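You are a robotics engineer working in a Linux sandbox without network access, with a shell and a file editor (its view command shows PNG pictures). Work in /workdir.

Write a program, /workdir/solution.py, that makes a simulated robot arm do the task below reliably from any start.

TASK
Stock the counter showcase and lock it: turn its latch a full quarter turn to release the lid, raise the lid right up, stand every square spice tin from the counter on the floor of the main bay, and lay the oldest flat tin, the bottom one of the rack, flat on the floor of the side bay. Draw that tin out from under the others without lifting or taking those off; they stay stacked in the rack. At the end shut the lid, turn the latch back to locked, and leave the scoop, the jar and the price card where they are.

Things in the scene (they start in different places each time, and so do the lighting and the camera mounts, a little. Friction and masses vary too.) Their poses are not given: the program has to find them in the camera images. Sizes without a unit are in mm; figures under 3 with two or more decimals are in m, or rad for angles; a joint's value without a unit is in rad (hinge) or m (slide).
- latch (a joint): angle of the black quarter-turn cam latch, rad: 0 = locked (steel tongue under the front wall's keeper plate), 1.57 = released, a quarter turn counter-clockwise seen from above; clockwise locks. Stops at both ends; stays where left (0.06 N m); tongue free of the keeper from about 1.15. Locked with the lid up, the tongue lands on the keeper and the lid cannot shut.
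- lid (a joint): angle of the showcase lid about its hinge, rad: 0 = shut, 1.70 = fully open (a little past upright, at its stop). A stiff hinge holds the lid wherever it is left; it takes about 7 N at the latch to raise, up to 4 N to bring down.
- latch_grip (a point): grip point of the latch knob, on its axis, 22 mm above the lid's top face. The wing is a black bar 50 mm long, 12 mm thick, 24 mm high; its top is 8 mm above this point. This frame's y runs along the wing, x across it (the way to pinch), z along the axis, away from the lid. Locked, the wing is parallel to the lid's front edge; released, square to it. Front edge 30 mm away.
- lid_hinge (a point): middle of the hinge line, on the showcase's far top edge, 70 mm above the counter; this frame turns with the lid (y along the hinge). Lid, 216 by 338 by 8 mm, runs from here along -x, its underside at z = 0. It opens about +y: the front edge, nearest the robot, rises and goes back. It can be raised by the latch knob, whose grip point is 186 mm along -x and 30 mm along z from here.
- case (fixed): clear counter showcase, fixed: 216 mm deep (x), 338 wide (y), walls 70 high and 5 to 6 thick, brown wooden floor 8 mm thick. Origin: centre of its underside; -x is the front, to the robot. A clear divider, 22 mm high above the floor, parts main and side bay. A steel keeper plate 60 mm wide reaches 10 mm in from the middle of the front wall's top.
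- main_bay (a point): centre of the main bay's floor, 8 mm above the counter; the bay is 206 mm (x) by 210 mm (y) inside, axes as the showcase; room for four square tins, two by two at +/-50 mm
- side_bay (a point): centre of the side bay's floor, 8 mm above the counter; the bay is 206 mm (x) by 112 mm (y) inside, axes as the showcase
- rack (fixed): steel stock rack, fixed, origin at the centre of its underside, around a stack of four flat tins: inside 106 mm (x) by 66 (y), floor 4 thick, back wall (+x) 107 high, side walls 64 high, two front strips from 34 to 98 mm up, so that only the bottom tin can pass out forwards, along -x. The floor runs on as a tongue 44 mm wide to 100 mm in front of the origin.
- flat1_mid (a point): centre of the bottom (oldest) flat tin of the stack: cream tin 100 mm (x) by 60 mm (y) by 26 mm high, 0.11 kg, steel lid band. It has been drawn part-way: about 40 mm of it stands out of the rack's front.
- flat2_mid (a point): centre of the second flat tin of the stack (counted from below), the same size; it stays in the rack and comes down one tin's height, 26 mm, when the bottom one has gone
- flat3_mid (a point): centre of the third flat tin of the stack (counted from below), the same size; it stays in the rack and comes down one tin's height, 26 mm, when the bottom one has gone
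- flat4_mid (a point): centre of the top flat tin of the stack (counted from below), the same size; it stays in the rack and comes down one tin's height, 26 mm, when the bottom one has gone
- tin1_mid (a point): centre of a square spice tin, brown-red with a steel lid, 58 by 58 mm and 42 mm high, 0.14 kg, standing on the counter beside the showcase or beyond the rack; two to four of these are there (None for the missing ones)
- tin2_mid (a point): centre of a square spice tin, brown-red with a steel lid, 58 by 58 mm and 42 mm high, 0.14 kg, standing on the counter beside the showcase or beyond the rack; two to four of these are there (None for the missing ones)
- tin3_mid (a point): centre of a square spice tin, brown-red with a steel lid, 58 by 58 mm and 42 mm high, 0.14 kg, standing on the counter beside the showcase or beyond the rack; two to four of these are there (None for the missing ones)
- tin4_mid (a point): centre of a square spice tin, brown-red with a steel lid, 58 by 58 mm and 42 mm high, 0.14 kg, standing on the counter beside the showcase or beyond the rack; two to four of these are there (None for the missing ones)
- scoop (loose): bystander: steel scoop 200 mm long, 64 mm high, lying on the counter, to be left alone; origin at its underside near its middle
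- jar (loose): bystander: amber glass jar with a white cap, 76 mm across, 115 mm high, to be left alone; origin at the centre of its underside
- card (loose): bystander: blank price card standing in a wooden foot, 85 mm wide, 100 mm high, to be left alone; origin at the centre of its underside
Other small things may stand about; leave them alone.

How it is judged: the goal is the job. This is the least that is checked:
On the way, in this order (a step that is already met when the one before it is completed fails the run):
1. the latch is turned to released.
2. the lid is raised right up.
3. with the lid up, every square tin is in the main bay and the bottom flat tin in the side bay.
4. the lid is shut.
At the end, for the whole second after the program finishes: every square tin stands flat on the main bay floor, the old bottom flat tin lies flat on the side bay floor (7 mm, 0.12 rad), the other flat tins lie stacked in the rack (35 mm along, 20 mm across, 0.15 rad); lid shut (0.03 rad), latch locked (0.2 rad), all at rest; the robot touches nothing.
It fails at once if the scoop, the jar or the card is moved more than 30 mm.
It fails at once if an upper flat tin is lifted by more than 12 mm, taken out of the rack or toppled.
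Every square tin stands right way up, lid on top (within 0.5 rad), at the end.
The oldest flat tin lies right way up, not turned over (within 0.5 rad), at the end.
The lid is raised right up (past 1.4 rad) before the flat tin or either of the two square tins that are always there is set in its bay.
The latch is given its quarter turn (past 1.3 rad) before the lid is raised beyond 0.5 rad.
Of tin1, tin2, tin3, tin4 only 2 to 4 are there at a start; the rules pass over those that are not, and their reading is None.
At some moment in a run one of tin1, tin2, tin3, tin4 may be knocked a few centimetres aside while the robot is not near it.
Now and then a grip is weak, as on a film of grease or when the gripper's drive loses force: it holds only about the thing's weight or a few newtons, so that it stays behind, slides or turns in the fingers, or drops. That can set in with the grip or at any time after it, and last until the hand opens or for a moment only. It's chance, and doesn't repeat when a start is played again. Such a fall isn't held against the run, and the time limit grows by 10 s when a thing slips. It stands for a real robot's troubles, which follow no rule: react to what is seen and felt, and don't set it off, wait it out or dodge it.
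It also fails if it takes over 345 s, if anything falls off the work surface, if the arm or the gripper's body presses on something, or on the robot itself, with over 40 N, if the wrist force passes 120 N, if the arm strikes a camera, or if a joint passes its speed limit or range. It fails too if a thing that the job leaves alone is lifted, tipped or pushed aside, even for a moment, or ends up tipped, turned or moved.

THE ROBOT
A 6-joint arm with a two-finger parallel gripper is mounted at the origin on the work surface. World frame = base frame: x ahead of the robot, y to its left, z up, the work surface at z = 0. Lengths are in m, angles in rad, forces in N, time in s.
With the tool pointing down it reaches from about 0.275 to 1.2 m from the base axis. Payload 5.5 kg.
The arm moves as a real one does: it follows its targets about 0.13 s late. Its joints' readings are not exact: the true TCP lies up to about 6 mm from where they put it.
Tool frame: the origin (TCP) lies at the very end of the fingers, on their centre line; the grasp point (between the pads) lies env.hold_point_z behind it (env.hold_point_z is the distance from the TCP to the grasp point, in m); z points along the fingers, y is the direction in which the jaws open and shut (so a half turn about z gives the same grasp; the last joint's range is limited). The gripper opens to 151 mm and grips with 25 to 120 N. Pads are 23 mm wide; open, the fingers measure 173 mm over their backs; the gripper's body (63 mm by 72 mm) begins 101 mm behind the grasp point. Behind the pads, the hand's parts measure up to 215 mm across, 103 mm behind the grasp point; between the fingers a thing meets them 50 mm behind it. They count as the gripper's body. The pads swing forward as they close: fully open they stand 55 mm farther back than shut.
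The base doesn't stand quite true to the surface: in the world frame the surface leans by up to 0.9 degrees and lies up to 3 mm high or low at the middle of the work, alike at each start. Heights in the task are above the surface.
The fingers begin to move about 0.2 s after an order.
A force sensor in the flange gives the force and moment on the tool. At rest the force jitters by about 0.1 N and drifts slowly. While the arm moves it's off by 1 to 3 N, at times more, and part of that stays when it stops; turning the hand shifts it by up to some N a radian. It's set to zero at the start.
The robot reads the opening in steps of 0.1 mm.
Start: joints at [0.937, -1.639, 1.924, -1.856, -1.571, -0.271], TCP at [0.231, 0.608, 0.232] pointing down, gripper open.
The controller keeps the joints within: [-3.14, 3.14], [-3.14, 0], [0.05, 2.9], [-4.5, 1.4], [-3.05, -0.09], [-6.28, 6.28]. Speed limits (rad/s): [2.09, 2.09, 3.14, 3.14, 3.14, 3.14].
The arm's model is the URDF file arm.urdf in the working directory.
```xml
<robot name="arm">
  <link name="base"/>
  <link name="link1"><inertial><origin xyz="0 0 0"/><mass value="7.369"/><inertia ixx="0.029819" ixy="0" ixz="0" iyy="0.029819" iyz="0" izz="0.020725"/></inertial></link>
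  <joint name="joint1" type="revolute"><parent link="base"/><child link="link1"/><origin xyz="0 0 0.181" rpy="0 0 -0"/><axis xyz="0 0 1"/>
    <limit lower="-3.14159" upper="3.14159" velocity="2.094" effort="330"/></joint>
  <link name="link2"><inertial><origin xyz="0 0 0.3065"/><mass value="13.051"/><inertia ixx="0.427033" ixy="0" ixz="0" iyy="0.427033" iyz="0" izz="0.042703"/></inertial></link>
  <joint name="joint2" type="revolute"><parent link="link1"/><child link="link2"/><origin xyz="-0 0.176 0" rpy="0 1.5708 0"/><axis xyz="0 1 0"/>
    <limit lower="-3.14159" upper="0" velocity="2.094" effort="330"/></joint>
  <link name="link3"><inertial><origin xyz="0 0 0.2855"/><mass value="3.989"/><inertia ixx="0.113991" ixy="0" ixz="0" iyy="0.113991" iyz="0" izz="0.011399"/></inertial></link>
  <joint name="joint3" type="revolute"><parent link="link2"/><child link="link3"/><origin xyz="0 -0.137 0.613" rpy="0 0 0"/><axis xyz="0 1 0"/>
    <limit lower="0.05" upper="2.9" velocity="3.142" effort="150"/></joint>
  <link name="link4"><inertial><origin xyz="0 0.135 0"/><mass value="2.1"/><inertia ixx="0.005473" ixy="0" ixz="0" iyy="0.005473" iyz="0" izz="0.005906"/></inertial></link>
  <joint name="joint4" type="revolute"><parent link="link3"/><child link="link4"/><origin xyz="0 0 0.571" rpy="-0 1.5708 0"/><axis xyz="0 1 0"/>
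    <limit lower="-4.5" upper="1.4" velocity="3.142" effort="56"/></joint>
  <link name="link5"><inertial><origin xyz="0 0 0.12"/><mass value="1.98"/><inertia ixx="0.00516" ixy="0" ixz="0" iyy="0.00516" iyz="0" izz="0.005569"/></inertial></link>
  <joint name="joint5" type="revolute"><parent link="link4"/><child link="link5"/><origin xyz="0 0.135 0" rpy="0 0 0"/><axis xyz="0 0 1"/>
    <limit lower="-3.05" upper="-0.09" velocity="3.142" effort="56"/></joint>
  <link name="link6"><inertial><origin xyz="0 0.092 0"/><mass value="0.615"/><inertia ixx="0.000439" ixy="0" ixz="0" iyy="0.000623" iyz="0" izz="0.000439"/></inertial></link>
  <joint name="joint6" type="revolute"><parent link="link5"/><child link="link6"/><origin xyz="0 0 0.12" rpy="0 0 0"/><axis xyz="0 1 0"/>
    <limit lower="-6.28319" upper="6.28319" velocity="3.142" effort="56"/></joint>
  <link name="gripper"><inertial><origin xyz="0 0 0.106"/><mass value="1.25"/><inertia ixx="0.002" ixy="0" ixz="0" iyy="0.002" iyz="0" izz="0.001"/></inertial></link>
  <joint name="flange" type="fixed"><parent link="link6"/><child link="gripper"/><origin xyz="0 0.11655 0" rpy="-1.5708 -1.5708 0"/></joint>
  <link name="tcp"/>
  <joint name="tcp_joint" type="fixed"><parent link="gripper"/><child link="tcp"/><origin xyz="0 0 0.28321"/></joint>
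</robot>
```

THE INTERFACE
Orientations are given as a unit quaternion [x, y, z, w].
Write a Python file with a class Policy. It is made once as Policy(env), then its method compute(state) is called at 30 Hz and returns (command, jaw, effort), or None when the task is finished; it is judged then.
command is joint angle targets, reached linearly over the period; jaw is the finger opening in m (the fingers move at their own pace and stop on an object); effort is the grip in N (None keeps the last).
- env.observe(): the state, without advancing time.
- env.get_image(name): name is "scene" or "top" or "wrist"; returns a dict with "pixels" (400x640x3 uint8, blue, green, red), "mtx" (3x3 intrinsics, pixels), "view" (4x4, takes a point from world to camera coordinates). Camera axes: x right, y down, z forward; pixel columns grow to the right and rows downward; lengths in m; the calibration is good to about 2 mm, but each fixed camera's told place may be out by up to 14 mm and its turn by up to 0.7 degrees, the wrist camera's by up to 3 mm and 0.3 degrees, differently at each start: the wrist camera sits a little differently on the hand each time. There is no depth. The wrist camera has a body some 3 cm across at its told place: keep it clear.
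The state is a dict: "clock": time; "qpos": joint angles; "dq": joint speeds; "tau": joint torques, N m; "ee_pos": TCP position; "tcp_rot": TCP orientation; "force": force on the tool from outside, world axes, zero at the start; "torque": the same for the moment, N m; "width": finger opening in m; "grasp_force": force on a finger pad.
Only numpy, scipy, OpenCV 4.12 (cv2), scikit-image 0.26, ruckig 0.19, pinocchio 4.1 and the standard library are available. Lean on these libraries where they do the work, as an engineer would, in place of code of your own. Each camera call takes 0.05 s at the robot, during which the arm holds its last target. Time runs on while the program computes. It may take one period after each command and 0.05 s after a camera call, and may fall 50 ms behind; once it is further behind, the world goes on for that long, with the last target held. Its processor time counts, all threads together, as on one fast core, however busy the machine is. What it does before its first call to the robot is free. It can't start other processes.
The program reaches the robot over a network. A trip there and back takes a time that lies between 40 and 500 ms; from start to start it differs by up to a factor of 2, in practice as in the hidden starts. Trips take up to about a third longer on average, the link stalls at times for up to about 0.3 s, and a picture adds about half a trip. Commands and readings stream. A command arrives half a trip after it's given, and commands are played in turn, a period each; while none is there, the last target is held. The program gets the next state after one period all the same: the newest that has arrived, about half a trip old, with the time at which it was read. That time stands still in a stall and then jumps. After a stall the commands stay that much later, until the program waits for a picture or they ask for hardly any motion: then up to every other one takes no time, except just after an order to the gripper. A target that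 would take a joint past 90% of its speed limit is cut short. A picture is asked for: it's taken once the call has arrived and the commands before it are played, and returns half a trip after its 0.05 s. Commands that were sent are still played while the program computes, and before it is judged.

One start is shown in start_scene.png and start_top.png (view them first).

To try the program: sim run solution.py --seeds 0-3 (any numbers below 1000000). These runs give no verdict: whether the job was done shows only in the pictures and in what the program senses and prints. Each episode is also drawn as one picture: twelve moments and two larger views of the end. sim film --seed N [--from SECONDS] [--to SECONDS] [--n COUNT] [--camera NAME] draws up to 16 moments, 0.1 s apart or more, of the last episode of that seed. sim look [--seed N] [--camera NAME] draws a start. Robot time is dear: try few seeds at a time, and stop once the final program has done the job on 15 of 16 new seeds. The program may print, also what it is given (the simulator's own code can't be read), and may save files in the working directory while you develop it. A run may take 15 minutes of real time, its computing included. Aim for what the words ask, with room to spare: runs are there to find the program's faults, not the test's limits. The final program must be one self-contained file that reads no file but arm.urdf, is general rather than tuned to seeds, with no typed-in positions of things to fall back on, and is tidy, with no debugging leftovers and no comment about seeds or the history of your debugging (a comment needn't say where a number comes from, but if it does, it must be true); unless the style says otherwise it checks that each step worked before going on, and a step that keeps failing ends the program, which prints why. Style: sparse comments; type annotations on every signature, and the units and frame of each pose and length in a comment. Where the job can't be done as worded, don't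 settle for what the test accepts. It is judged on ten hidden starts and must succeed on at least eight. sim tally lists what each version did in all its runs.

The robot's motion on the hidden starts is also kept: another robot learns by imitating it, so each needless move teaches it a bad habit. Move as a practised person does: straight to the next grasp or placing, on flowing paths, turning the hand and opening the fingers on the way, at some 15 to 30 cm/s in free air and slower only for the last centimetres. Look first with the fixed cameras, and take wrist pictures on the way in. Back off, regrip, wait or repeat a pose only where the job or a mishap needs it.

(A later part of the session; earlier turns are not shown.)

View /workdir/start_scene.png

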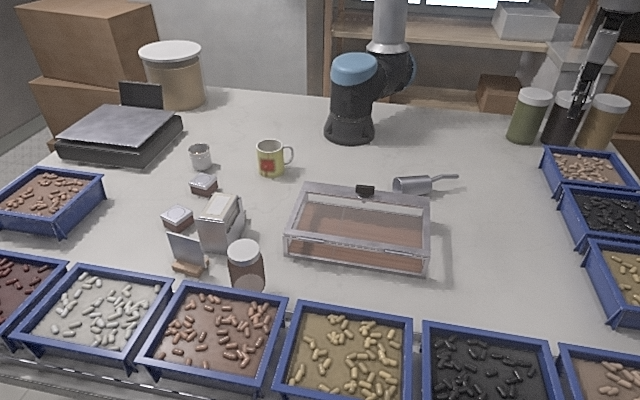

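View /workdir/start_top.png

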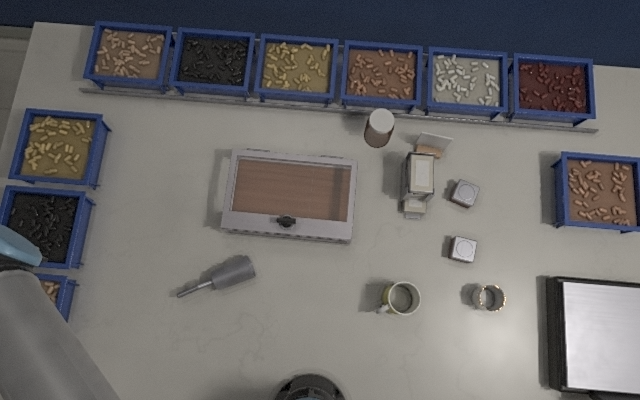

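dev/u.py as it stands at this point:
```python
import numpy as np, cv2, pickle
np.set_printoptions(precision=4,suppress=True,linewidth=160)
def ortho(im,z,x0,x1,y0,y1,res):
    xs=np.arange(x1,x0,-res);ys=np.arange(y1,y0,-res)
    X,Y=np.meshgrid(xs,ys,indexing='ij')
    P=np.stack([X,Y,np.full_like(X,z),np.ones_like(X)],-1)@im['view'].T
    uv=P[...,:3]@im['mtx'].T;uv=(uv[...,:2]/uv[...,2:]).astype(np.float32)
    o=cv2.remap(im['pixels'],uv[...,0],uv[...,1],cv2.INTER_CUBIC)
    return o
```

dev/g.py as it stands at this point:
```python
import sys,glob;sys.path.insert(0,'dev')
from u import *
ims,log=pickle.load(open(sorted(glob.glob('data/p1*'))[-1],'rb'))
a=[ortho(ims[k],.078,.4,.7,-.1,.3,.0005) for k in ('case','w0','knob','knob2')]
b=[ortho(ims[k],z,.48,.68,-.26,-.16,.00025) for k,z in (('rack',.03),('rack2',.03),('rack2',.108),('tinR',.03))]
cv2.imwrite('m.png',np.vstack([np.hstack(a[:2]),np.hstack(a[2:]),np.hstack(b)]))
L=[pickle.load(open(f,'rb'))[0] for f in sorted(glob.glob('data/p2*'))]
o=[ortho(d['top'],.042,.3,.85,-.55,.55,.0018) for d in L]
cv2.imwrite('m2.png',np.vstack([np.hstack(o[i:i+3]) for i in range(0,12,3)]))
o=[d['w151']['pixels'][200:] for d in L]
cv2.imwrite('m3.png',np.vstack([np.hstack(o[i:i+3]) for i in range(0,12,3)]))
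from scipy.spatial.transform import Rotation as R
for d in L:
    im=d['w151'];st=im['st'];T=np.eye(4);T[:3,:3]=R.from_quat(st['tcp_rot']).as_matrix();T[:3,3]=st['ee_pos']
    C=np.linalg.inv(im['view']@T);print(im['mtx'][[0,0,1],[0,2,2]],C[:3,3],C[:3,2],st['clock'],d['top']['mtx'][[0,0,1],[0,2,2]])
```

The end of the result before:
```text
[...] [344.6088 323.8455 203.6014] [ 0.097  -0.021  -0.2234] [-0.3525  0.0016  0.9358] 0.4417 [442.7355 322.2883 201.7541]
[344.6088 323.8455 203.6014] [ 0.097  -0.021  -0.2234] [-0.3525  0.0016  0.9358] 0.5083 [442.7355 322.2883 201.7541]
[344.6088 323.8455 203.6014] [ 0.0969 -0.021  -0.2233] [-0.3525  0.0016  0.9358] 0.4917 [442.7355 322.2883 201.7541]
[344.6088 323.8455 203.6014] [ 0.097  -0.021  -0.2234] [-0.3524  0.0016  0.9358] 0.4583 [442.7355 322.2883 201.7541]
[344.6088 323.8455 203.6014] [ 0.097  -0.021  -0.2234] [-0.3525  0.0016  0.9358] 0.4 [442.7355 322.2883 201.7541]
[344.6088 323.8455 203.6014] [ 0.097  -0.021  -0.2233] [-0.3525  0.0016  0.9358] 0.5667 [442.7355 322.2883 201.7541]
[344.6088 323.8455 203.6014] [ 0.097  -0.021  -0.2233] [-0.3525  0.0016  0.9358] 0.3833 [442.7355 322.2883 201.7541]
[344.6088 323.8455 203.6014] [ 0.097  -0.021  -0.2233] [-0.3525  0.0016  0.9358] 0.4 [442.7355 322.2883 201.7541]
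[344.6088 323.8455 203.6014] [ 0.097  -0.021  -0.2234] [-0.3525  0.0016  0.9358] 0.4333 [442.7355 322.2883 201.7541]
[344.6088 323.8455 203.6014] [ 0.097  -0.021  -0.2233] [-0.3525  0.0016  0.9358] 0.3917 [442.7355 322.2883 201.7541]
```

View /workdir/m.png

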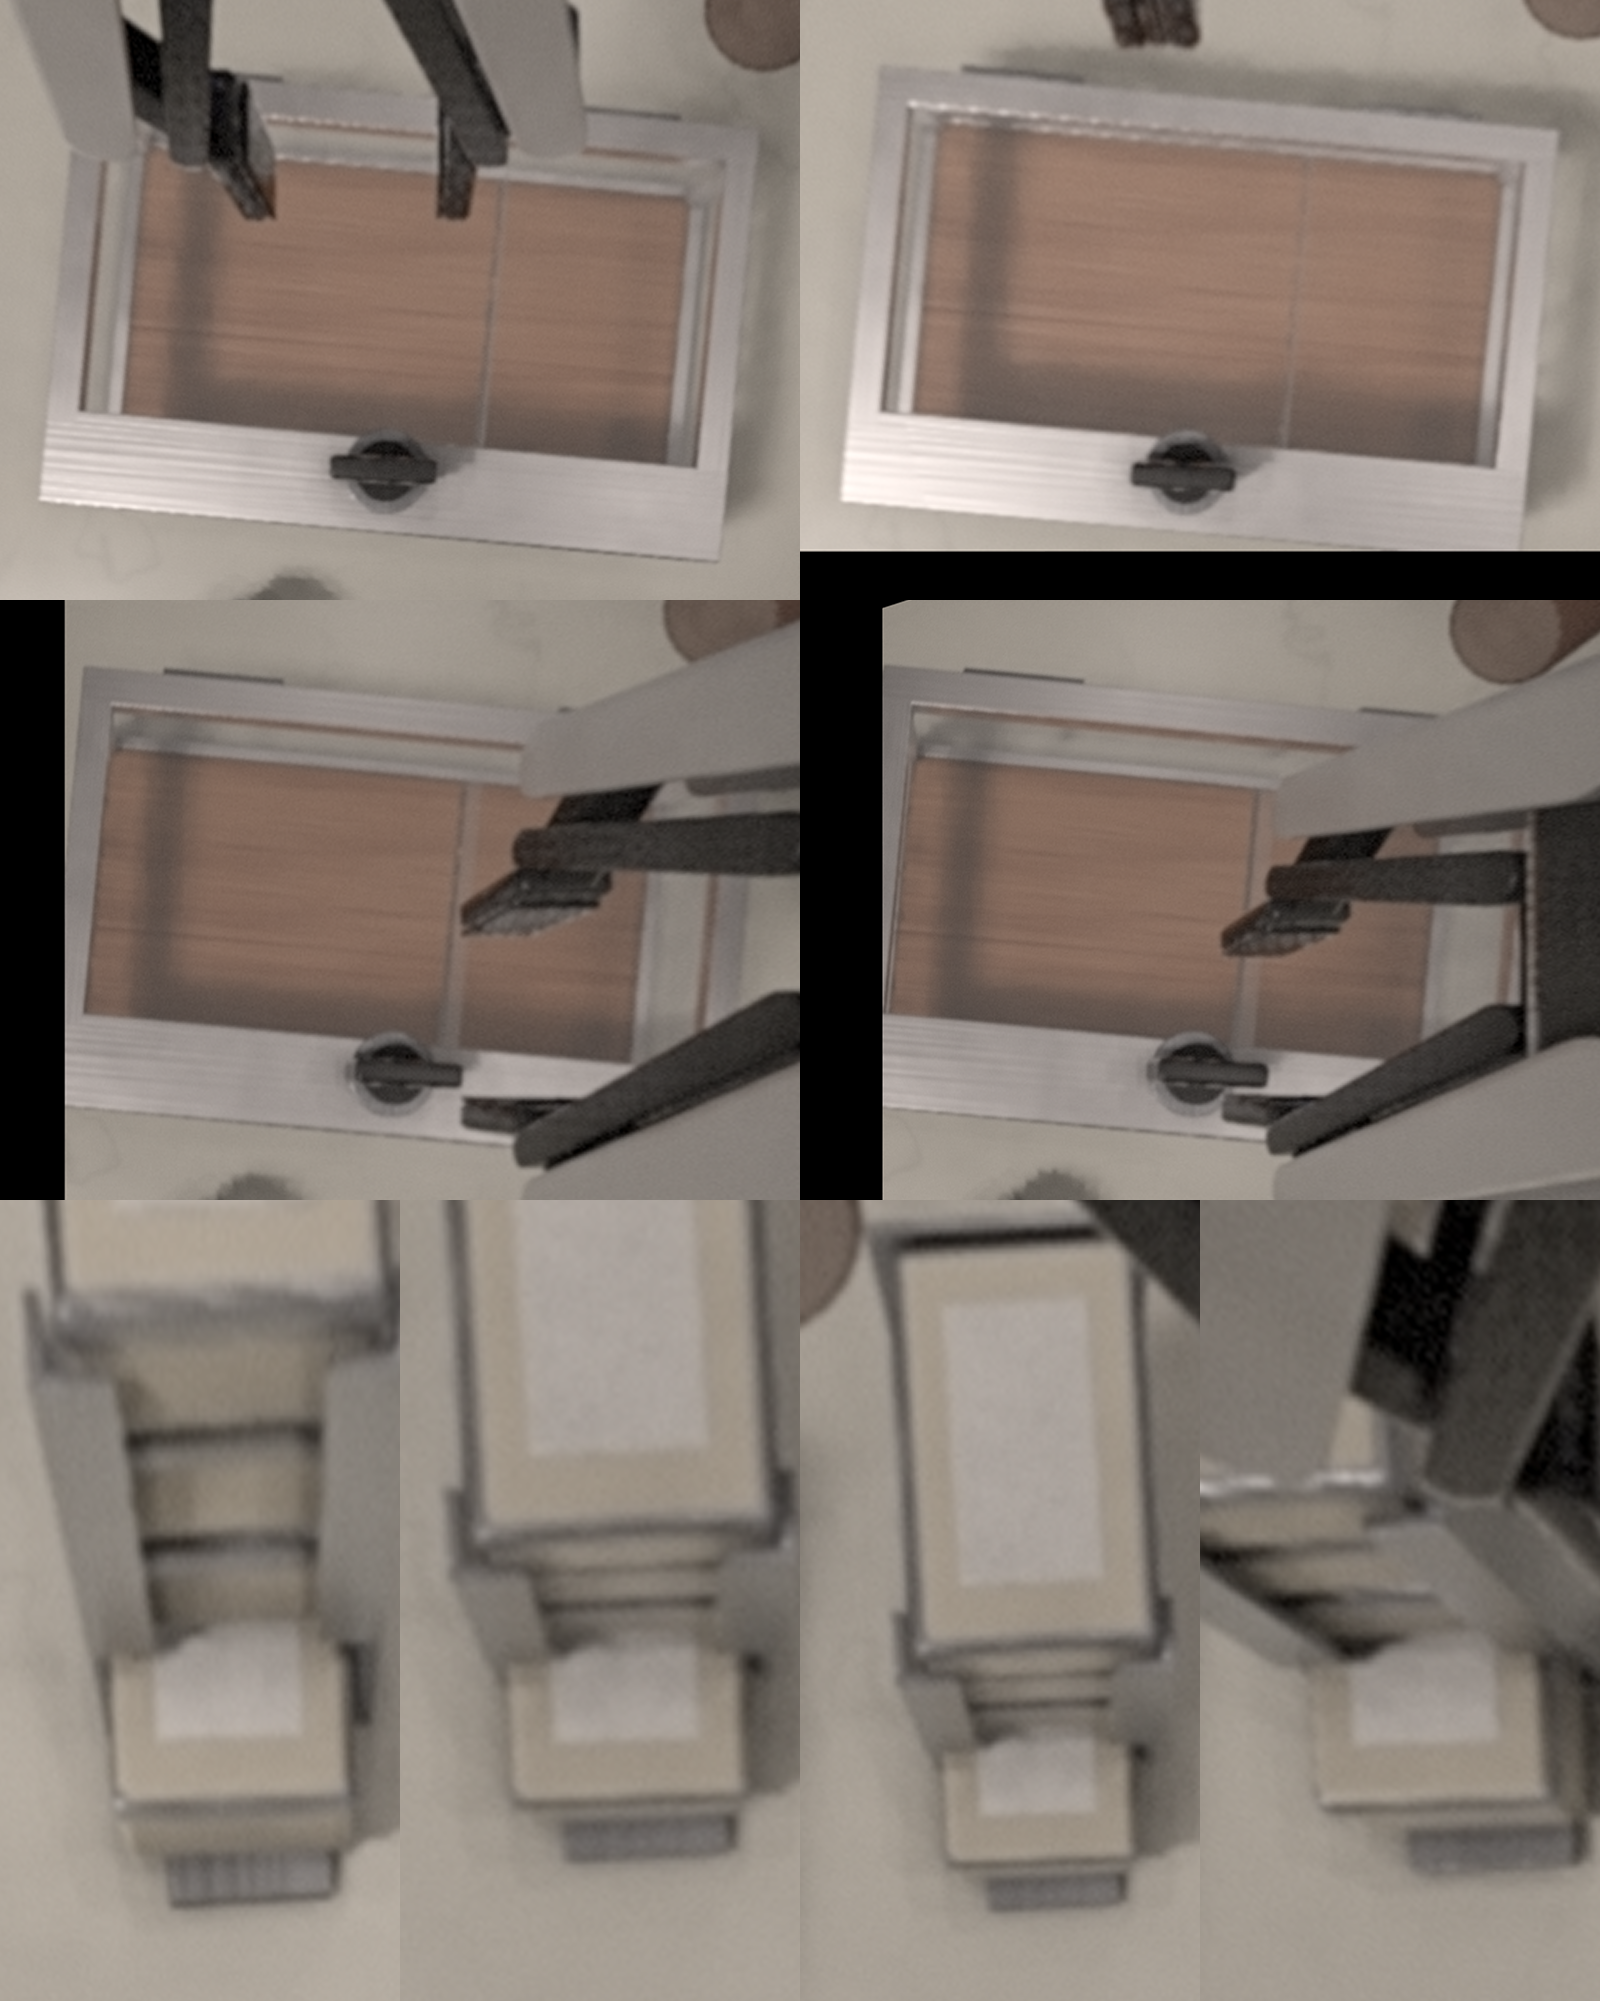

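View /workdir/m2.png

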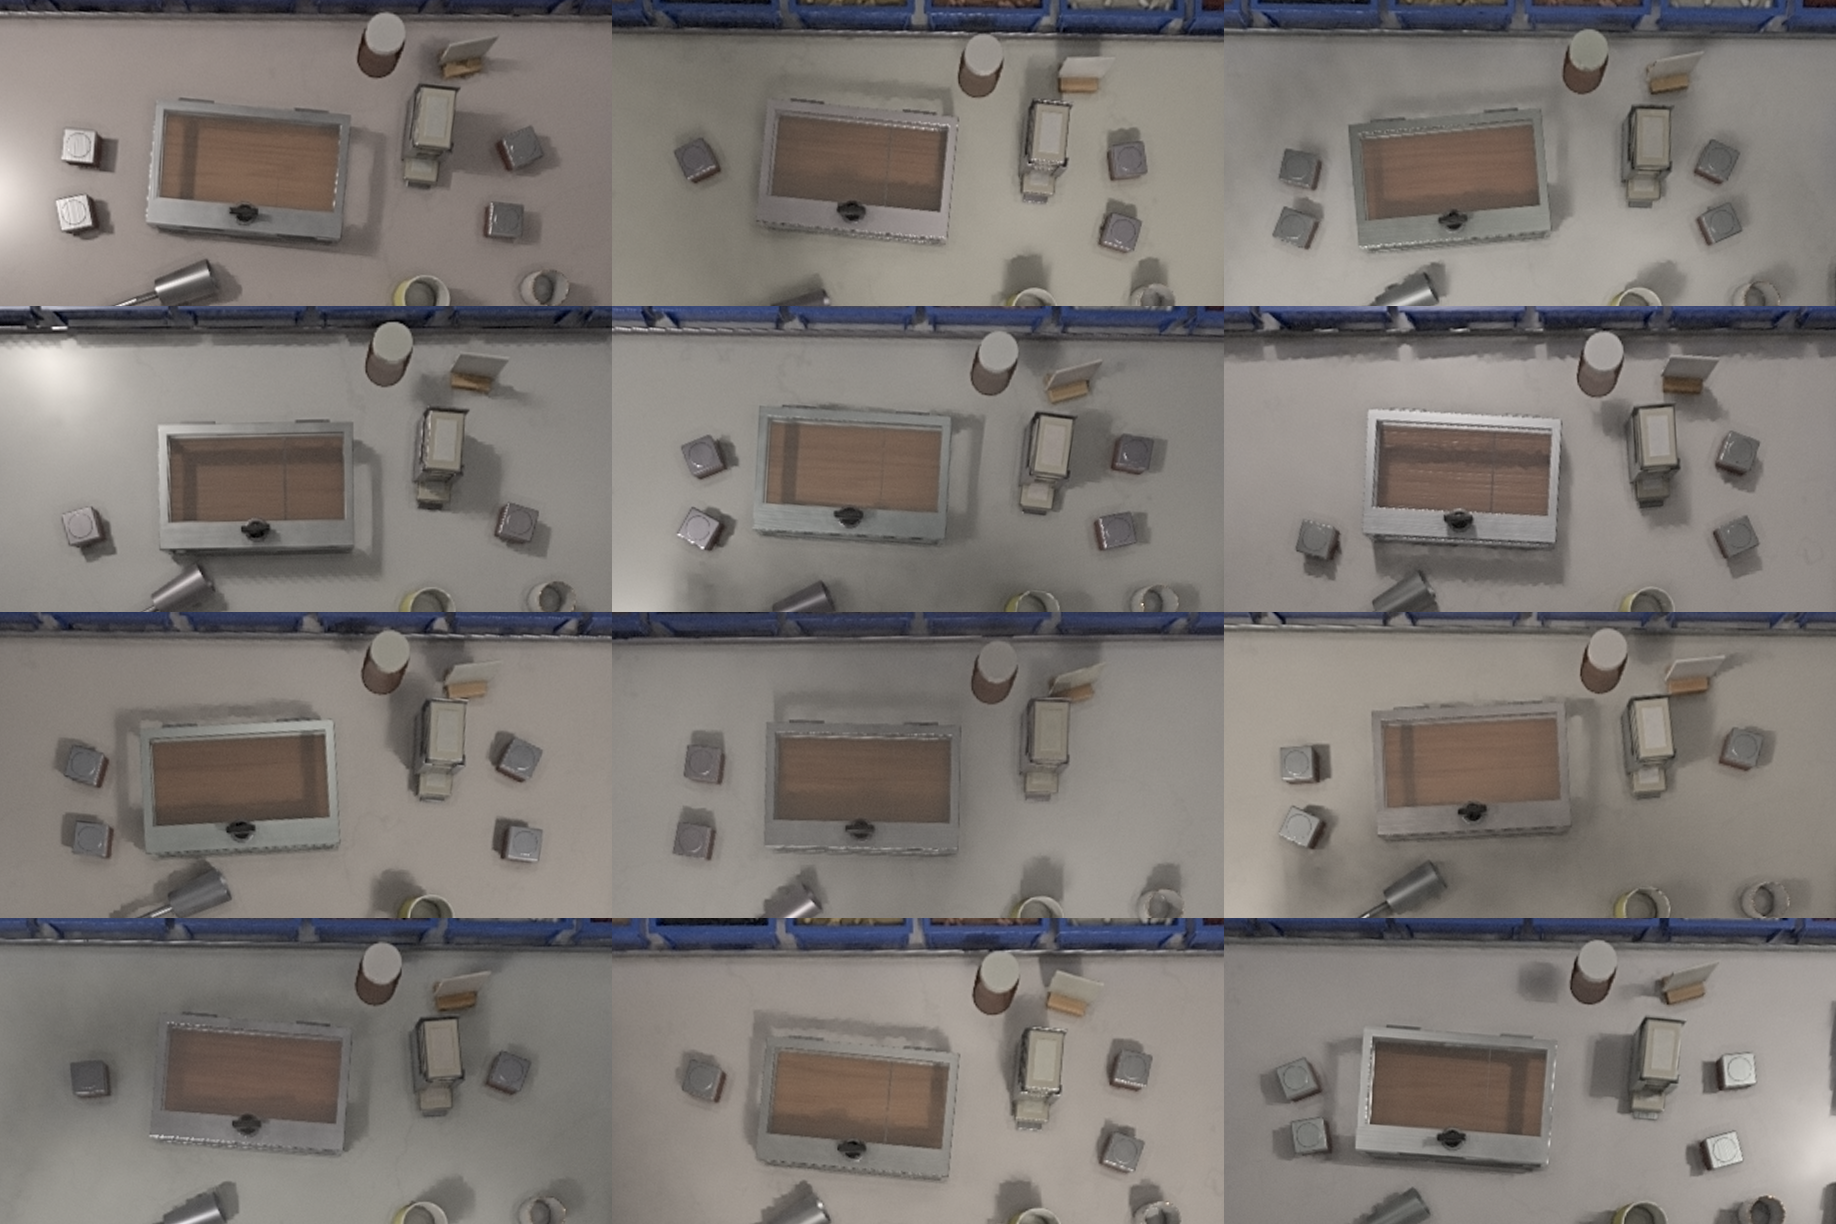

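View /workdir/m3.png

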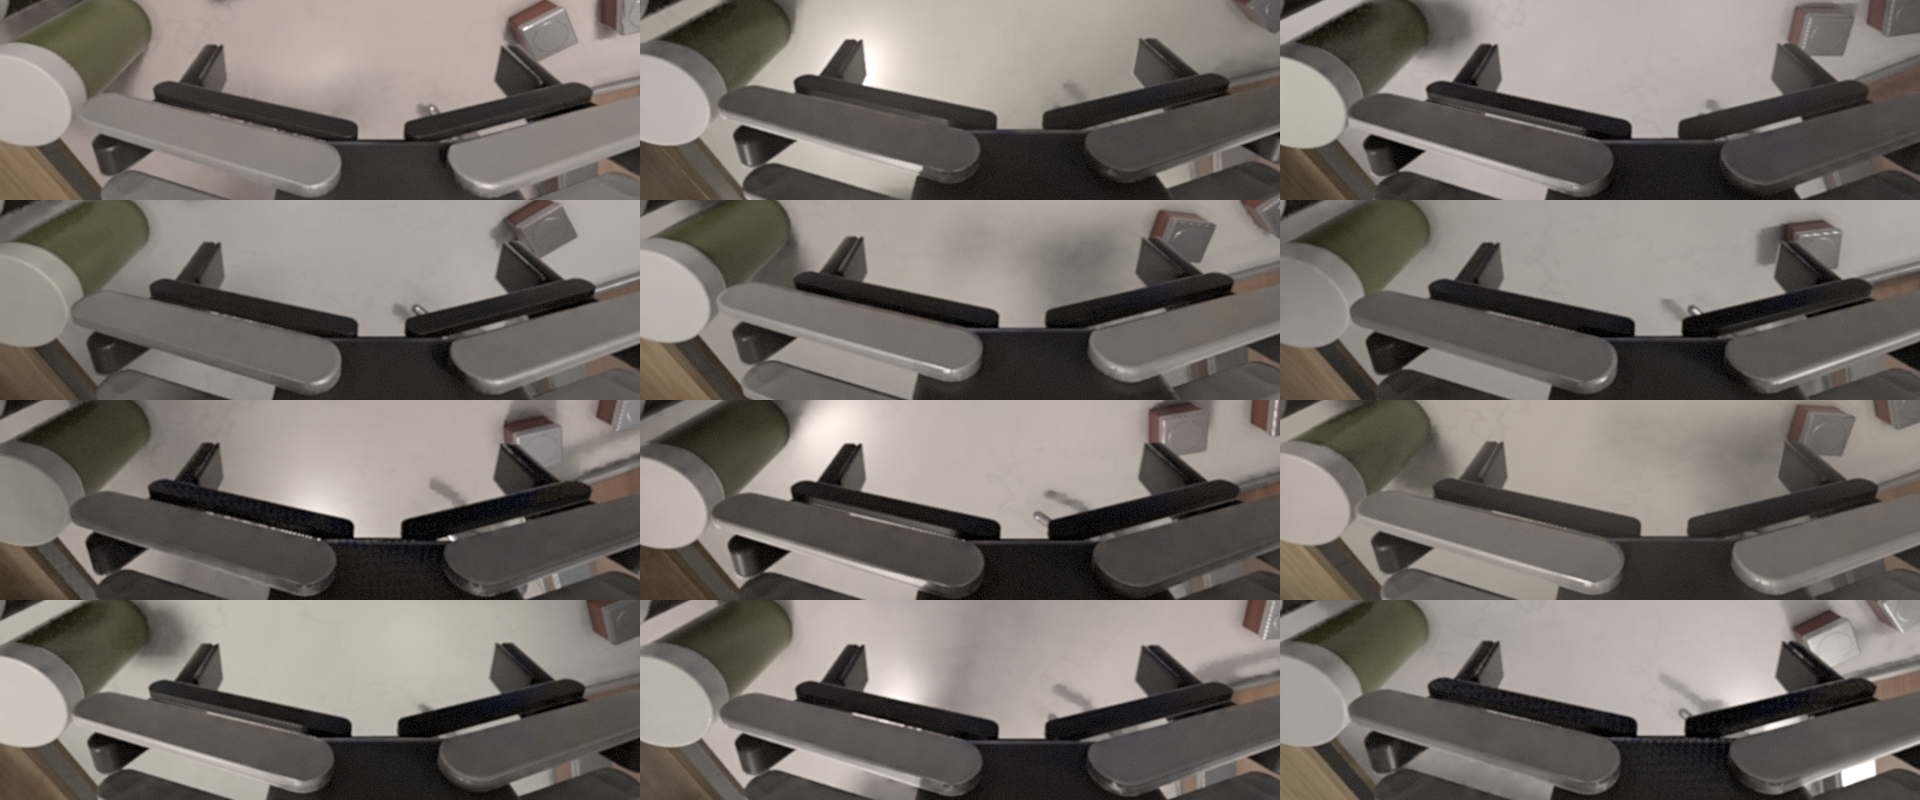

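```bash
cd /workdir; cat > dev/g.py <<'E'
import sys,glob;sys.path.insert(0,'dev')
from u import *
ims,log=pickle.load(open(sorted(glob.glob('data/p1*'))[-1],'rb'))
L=[pickle.load(open(f,'rb'))[0] for f in sorted(glob.glob('data/p2*'))]
a=L[7]['w151']['pixels'][230:350,140:600]
a=np.clip(255*(a/255)**.6,0,255).astype(np.uint8)
a=cv2.resize(a,None,fx=4,fy=4,interpolation=cv2.INTER_CUBIC)
a[::40,::4]=(0,255,255);a[::4,::40]=(0,255,255)
def feat(p):
    l=np.log(cv2.GaussianBlur(p.astype(np.float32),(0,0),.7)+8)
    l-=np.median(l.reshape(-1,3)-l.reshape(-1,3)[:,1:2],0)
    return np.hstack([p]+[cv2.cvtColor(np.clip(60+300*x,0,255).astype(np.uint8),cv2.COLOR_GRAY2BGR) for x in (l[...,2]-l[...,1],l[...,1]-l[...,0])])[:,:1840]
cv2.imwrite('m.png',np.vstack([a,feat(ims['rack2']['pixels']),feat(L[7]['top']['pixels']),feat(L[7]['scene']['pixels'])]))
E
python3 dev/g.py
```

View /workdir/m.png

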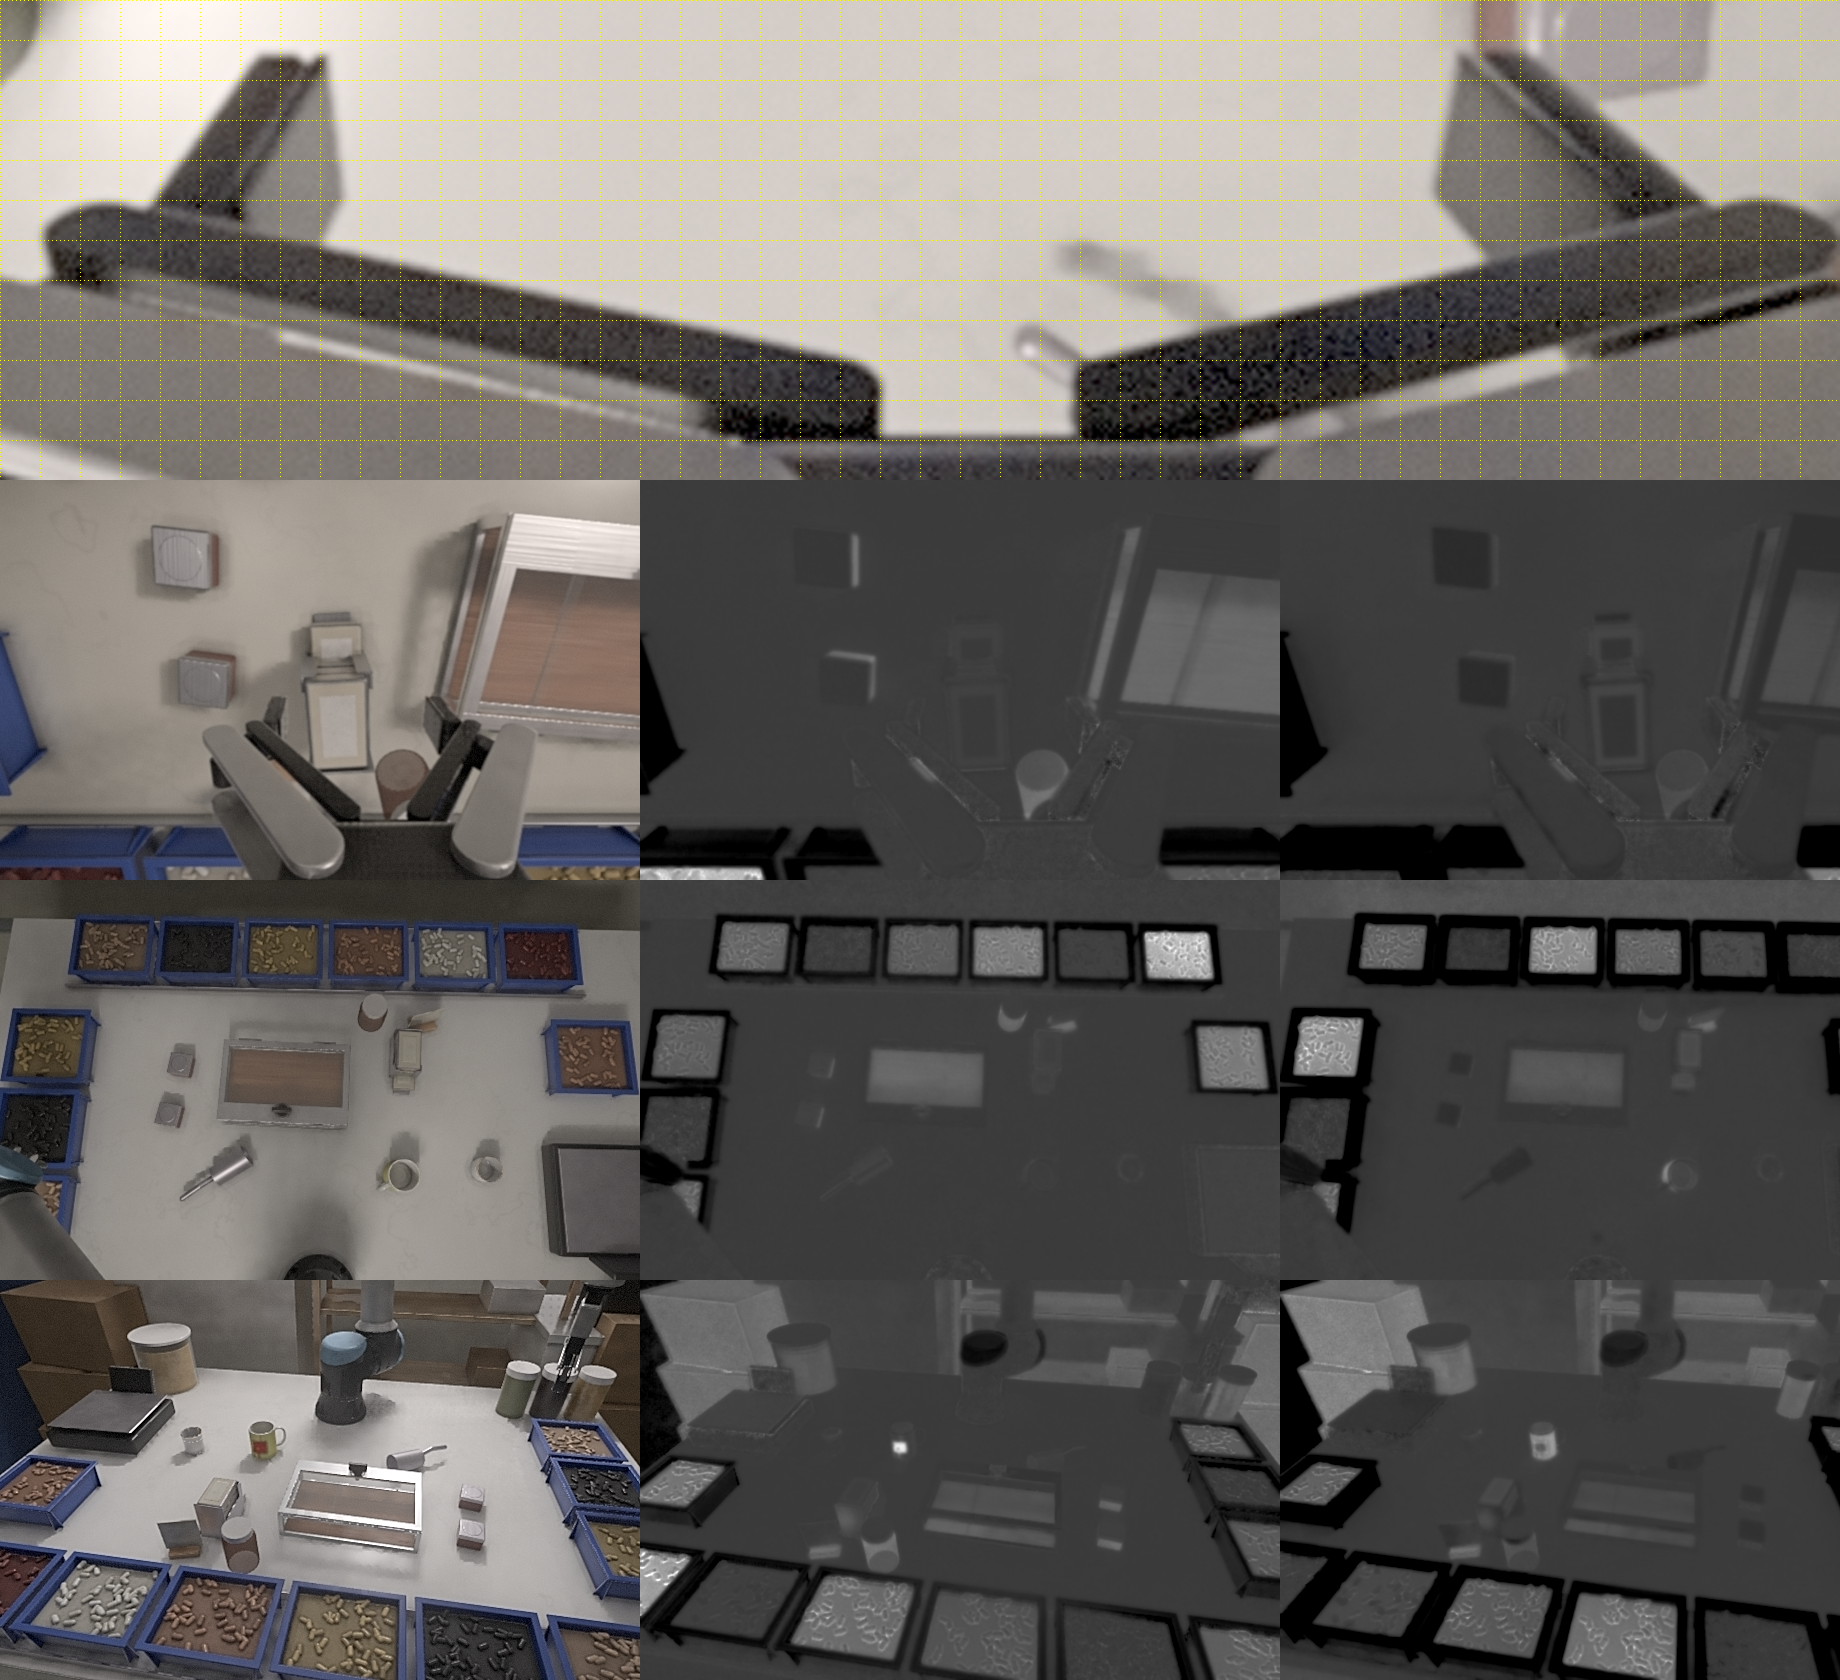

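```bash
cd /workdir; cat > dev/a_head.py <<'E'
"""Stock the counter showcase and lock it.

Lengths are in m, angles in rad, forces in N, times in s. A pose is a 4x4 matrix that takes points
from a thing's own frame to the world (base) frame, unless its comment names another frame.
"""
from __future__ import annotations

from dataclasses import dataclass
from itertools import product
from typing import Any, Callable, Generator, Sequence

import cv2
import numpy as np
import pinocchio as pin
from scipy.ndimage import maximum_filter, uniform_filter1d
from scipy.spatial.transform import Rotation

cv2.setNumThreads(1)

Array = np.ndarray
MM = 1e-3
DT = 1 / 30


# ---------------------------------------------------------------- geometry

def pose(xyz: Sequence[float] = (0, 0, 0), yaw: float = 0, pitch: float = 0, roll: float = 0) -> Array:
    """Shift xyz (m) and turns (rad) about z, then y, then x, in the parent frame."""
    out = np.eye(4)
    out[:3, :3] = pin.rpy.rpyToMatrix(float(roll), float(pitch), float(yaw))
    out[:3, 3] = xyz
    return out


def nudge(p: Array) -> Array:
    """Pose from [x, y, z (m), yaw, pitch, roll (rad)] in the parent frame."""
    return pose(p[:3], *p[3:6])


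def apply(frame: Array, points: Any) -> Array:
    return np.asarray(points, float) @ frame[:3, :3].T + frame[:3, 3]


def heading(frame: Array) -> float:
    return float(np.arctan2(frame[1, 0], frame[0, 0]))


def wrap(angle: float, period: float = 2 * np.pi) -> float:
    return (angle + period / 2) % period - period / 2


def corners(size: Sequence[float]) -> Array:
    """The eight corners (m) of a box about its centre."""
    return np.array(list(product((-.5, .5), repeat=3))) * size


def pad_setback(width: float) -> float:
    """How far (m) the finger ends stand behind the TCP at an opening (m): they swing on 80 mm links."""
    return .08 - float(np.sqrt(.08 ** 2 - (width / 2 + .0005) ** 2))

E
cat > dev/b_vision.py <<'E'

# ---------------------------------------------------------------- edge models and their fitting

# An edge is a row [start xyz, end xyz, cue]: ends in m in the model's frame, and the change in
# (brightness, redness, yellowness) met on crossing it to its left. A zero cue stands for any change.
ANY, DARKER, REDDER = (0, 0, 0), (-1, 0, 0), (0, 1, 0)
LESS_RED, YELLOWER, LESS_YELLOW = (0, -1, 0), (0, 0, 2), (0, 0, -2)


def line(a: Sequence[float], b: Sequence[float], pieces: int, cue: Sequence[float] = ANY) -> Array:
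    """Edges along a to b (m, model frame), leaving out the very ends."""
    cuts = np.asarray(a) + np.linspace(.07, .93, pieces + 1)[:, None] * np.subtract(b, a)
    return np.hstack([cuts[:-1], cuts[1:], np.tile(cue, (pieces, 1))])


def rectangle(x0: float, x1: float, y: float, z: float, step: float, cue: Sequence[float] = ANY) -> Array:
    """Edges of x0..x1 by -y..y at height z (m, model frame); the cue holds on going inwards."""
    p = np.array([(x0, -y, z), (x1, -y, z), (x1, y, z), (x0, y, z), (x0, -y, z)])
    return np.vstack([line(a, b, max(2, round(np.linalg.norm(b - a) / step)), cue) for a, b in zip(p, p[1:])])


def moved(frame: Array, edges: Array) -> Array:
    return np.hstack([apply(frame, edges[:, :3]), apply(frame, edges[:, 3:6]), edges[:, 6:]])


class View:
    """A picture as shadow-tolerant colour channels, with its camera."""

    def __init__(self, image: dict[str, Array], world_to_camera: Array) -> None:
        log = cv2.log(cv2.GaussianBlur(image["pixels"].astype(np.float32), (0, 0), .7) + 8)
        self.colour = cv2.transform(log, np.array([[.13, .13, .13], [0, -1, 1], [-1, 1, 0]], np.float32))
        self.intrinsics = image["mtx"]
        self.matrix = self.intrinsics @ world_to_camera[:3]
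        self.eye = np.linalg.inv(world_to_camera)[:3, 3]  # m, world
        self.clear = np.ones(log.shape[:2], np.float32)

    def project(self, points: Array) -> Array:
        p = points @ self.matrix[:, :3].T + self.matrix[:, 3]
        return p[..., :2] / np.maximum(p[..., 2:], 1e-3)

    def hide(self, points: Array) -> None:
        """Ignore what lies behind the convex body with these corners (m, world)."""
        cv2.fillConvexPoly(self.clear, cv2.convexHull(self.project(points).round().astype(np.int32)), 0)

    def read(self, pixels: Array) -> tuple[Array, Array]:
        """Colours at pixel positions, and whether each is in sight."""
        grid = pixels.reshape(len(pixels), -1, 2).astype(np.float32)
        colour = cv2.remap(self.colour, grid, None, cv2.INTER_LINEAR, borderMode=cv2.BORDER_REPLICATE)
        clear = cv2.remap(self.clear, grid, None, cv2.INTER_NEAREST)
        return colour.reshape(*pixels.shape[:-1], 3), clear.reshape(pixels.shape[:-1]) > 0

    def plan(self, frame: Array, half: Sequence[float], step: float) -> tuple[Array, Array]:
        """Colours and sight on the xy plane of a frame, out to +/-half (m); rows follow x, columns y."""
        nx, ny = (round(h / step) for h in half)
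        warp = self.matrix @ frame @ np.array([[0, step, -nx * step], [step, 0, -ny * step], [0, 0, 0], [0, 0, 1]])
        size, flags = (2 * ny + 1, 2 * nx + 1), cv2.INTER_LINEAR | cv2.WARP_INVERSE_MAP
        return (cv2.warpPerspective(self.colour, warp, size, flags=flags, borderMode=cv2.BORDER_REPLICATE),
                cv2.warpPerspective(self.clear, warp, size, flags=flags) > .99)

    def profiles(self, edges: Array, offsets: Array) -> tuple[Array, Array, Array]:
        """Per world edge: its cue's strength at offsets (px) across it, its normal, whether it is in sight."""
        a, b = self.project(edges[:, :3]), self.project(edges[:, 3:6])
        normal = (b - a)[:, ::-1] * (1, -1) / (np.linalg.norm(b - a, axis=1, keepdims=True) + 1e-9)
        along = a[:, None] + np.linspace(.1, .9, 5)[:, None] * (b - a)[:, None]
        spots = along[:, None] + (offsets[:, None] * normal[:, None])[:, :, None]
        (left, clear), (right, _) = self.read(spots + normal[:, None, None]), self.read(spots - normal[:, None, None])
        change, cue = (left - right).mean(2), edges[:, None, 6:]
        strength = np.where(cue.any(2), (change * cue).sum(2), np.linalg.norm(change, axis=2))
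        return np.maximum(strength, 0), normal, clear[:, len(offsets) // 2].all(1)

    def support(self, edges: Array) -> float:
        """How well the picture bears out world edges, from 0 to 1."""
        strength, _, clear = self.profiles(edges, np.array([-.7, 0, .7]))
        strength = strength.max(1)[clear]
        return float((strength / (strength + .02)).sum() / max(clear.sum(), .4 * len(edges)))


def fit(view: View, shape: Callable[[Array], Array], spread: Sequence[float], reaches: Sequence[float]) -> Array:
    """Parameters, a priori 0 +/- spread, that lay shape's world edges on the picture's within reaches (px)."""
    spread = np.asarray(spread, float)
    p = np.zeros(len(spread))

    def middles(edges: Array) -> Array:
        return view.project((edges[:, :3] + edges[:, 3:6]) / 2)

    for reach in reaches:
        edges, offsets = shape(p * spread), np.arange(-reach, reach + .1, .5)
        strength, normal, clear = view.profiles(edges, offsets)
        peak = (strength * np.exp(-.5 * (offsets / reach) ** 2))[:, 1:-1].argmax(1) + 1
        before, at, after = (strength[np.arange(len(peak)), peak + k] for k in (-1, 0, 1))
        miss = offsets[peak] + np.clip(.25 * (after - before) / np.maximum(2 * at - before - after, 1e-6), -.5, .5)
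        trust = clear * at ** 2 / (at ** 2 + .015 ** 2)
        slope = np.stack([((middles(shape((p + .01 * e) * spread)) - middles(edges)) * normal).sum(1) / .01
                          for e in np.eye(len(p))], 1)
        step = np.zeros(len(p))
        for scale in (reach, reach / 2, reach / 4, reach / 4):
            weight = trust / (1 + ((miss - slope @ step) / scale) ** 2) / (reach / 3) ** 2
            step = np.linalg.solve(slope.T * weight @ slope + np.eye(len(p)), slope.T * weight @ miss - p)
        p = p + step
    return p * spread


def find_rectangles(view: View, plane: Array, half: Sequence[float], size: Sequence[float], yaws: Array,
                    step: float, count: int) -> list[Array]:
    """Poses of the best outlines of a size (m) on a frame's xy plane, within +/-half (m) of its origin."""
    nx, ny = (round(s / 2 / step) for s in size)
    found = []
    for yaw in yaws:
        frame = plane @ pose(yaw=yaw)
        extent = np.abs(pose(yaw=yaw)[:2, :2]) @ half + np.divide(size, 2) + 2 * step
        colour, clear = view.plan(frame, extent, step)
        sides = []
        for axis, n, box in ((0, nx, (2 * ny - 1, 1)), (1, ny, (1, 2 * nx - 1))):
            change = cv2.Sobel(colour, -1, axis, 1 - axis, ksize=1)
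            change[~clear] = 0
            change = cv2.blur(change, box)
            strength = np.sqrt(cv2.transform(change * change, np.ones((1, 3), np.float32)))
            strength /= strength + .04
            sides += [np.roll(strength, n, axis), np.roll(strength, -n, axis)]
        score = sum(sides) + np.minimum.reduce(sides)
        cells = np.argwhere((score == maximum_filter(score, nx)) & (score > 1))
        spots = apply(pose(yaw=yaw), np.c_[(cells - np.array(score.shape) // 2) * step, np.zeros(len(cells))])
        found += [(score[tuple(c)], s, yaw) for c, s in zip(cells, spots) if (np.abs(s[:2]) <= half).all()]
    best: list[tuple[Array, float]] = []
    for _, spot, yaw in sorted(found, key=lambda f: -f[0]):
        if len(best) < count and all(np.linalg.norm(spot - s) > .008 for s, _ in best):
            best.append((spot, yaw))
    return [plane @ pose(spot, yaw) for spot, yaw in best]

E
cat > dev/t1.py <<'E'
exec(open('dev/a_head.py').read()+open('dev/b_vision.py').read())
import sys,glob;sys.path.insert(0,'dev')
from u import *
def tool(st):
    T=np.eye(4);T[:3,:3]=Rotation.from_quat(st['tcp_rot']).as_matrix();T[:3,3]=st['ee_pos'];return T
L=[pickle.load(open(f,'rb'))[0] for f in sorted(glob.glob('data/p[12]*'))]
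M=L[8]['w151']['view']@tool(L[8]['w151']['st']); print(repr(M))
K=L[8]['w151']['mtx'];C=np.linalg.inv(M)
def back(u,v,x):
    d=C[:3,:3]@np.linalg.solve(K,[u/4+140-.4,v/4+230-.4,1]);return C[:3,3]+d*(x-C[0,3])/d[0]
for u,v,x in [(326,57,.0115),(343,197,-.0115),(160,204,.0115),(255,60,.0115),(240,224,.0136),(840,359,.0136),(880,385,.0136),(880,435,.0136),(1460,57,.0115),(1436,192,-.0115),(1525,57,.0115),(1703,203,.0115),(1120,358,.0136),(1680,214,.0136),(980,436,.031)]: print(back(u,v,x)*1e3)
def model(g):
    w=.0754; zt=-pad_setback(.1508); E=[]
    for s in (1,-1):
        for a,b,n in (((.0115,w,zt),(-.0115,w,zt),3),((.0115,g[0],zt-.03),(.0115,g[1],zt),3),((.0115,w+.009,zt+g[2]),(.0115,w+.002,zt+g[2]),1),((.0136,.068,g[3]),(.0136,.016,g[4]),6),((.0136,g[5],-.126),(.0136,g[5],-.132),1)):
            a,b=np.array(a)*(1,s,1),np.array(b)*(1,s,1)
            E.append(line(a,b,n,DARKER) if s<0 else line(b,a,n,DARKER))
    return np.vstack(E)
E
python3 dev/t1.py
```

```text
array([[-0.0001,  1.    , -0.0018,  0.0206],
       [-0.9358, -0.0007, -0.3525,  0.012 ],
       [-0.3525,  0.0016,  0.9358,  0.2432],
       [ 0.    ,  0.    ,  0.    ,  1.    ]])
[ 11.5    -75.9012 -57.6808]
[-11.5    -76.3951 -55.9602]
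[ 11.5    -84.484  -92.8083]
[ 11.5    -85.1515 -58.5313]
[ 13.6    -73.0517 -99.7796]
[  13.6     -11.4927 -121.1819]
[  13.6      -8.2058 -124.6328]
[  13.6      -8.8136 -130.7805]
[ 11.5     76.3303 -57.976 ]
[-11.5     78.6472 -54.9786]
[ 11.5     85.0545 -57.9929]
[ 11.5     85.9716 -92.9354]
[  13.6      13.9337 -121.0933]
[ 13.6     79.5244 -98.2192]
[  31.       -4.7143 -150.2085]
```

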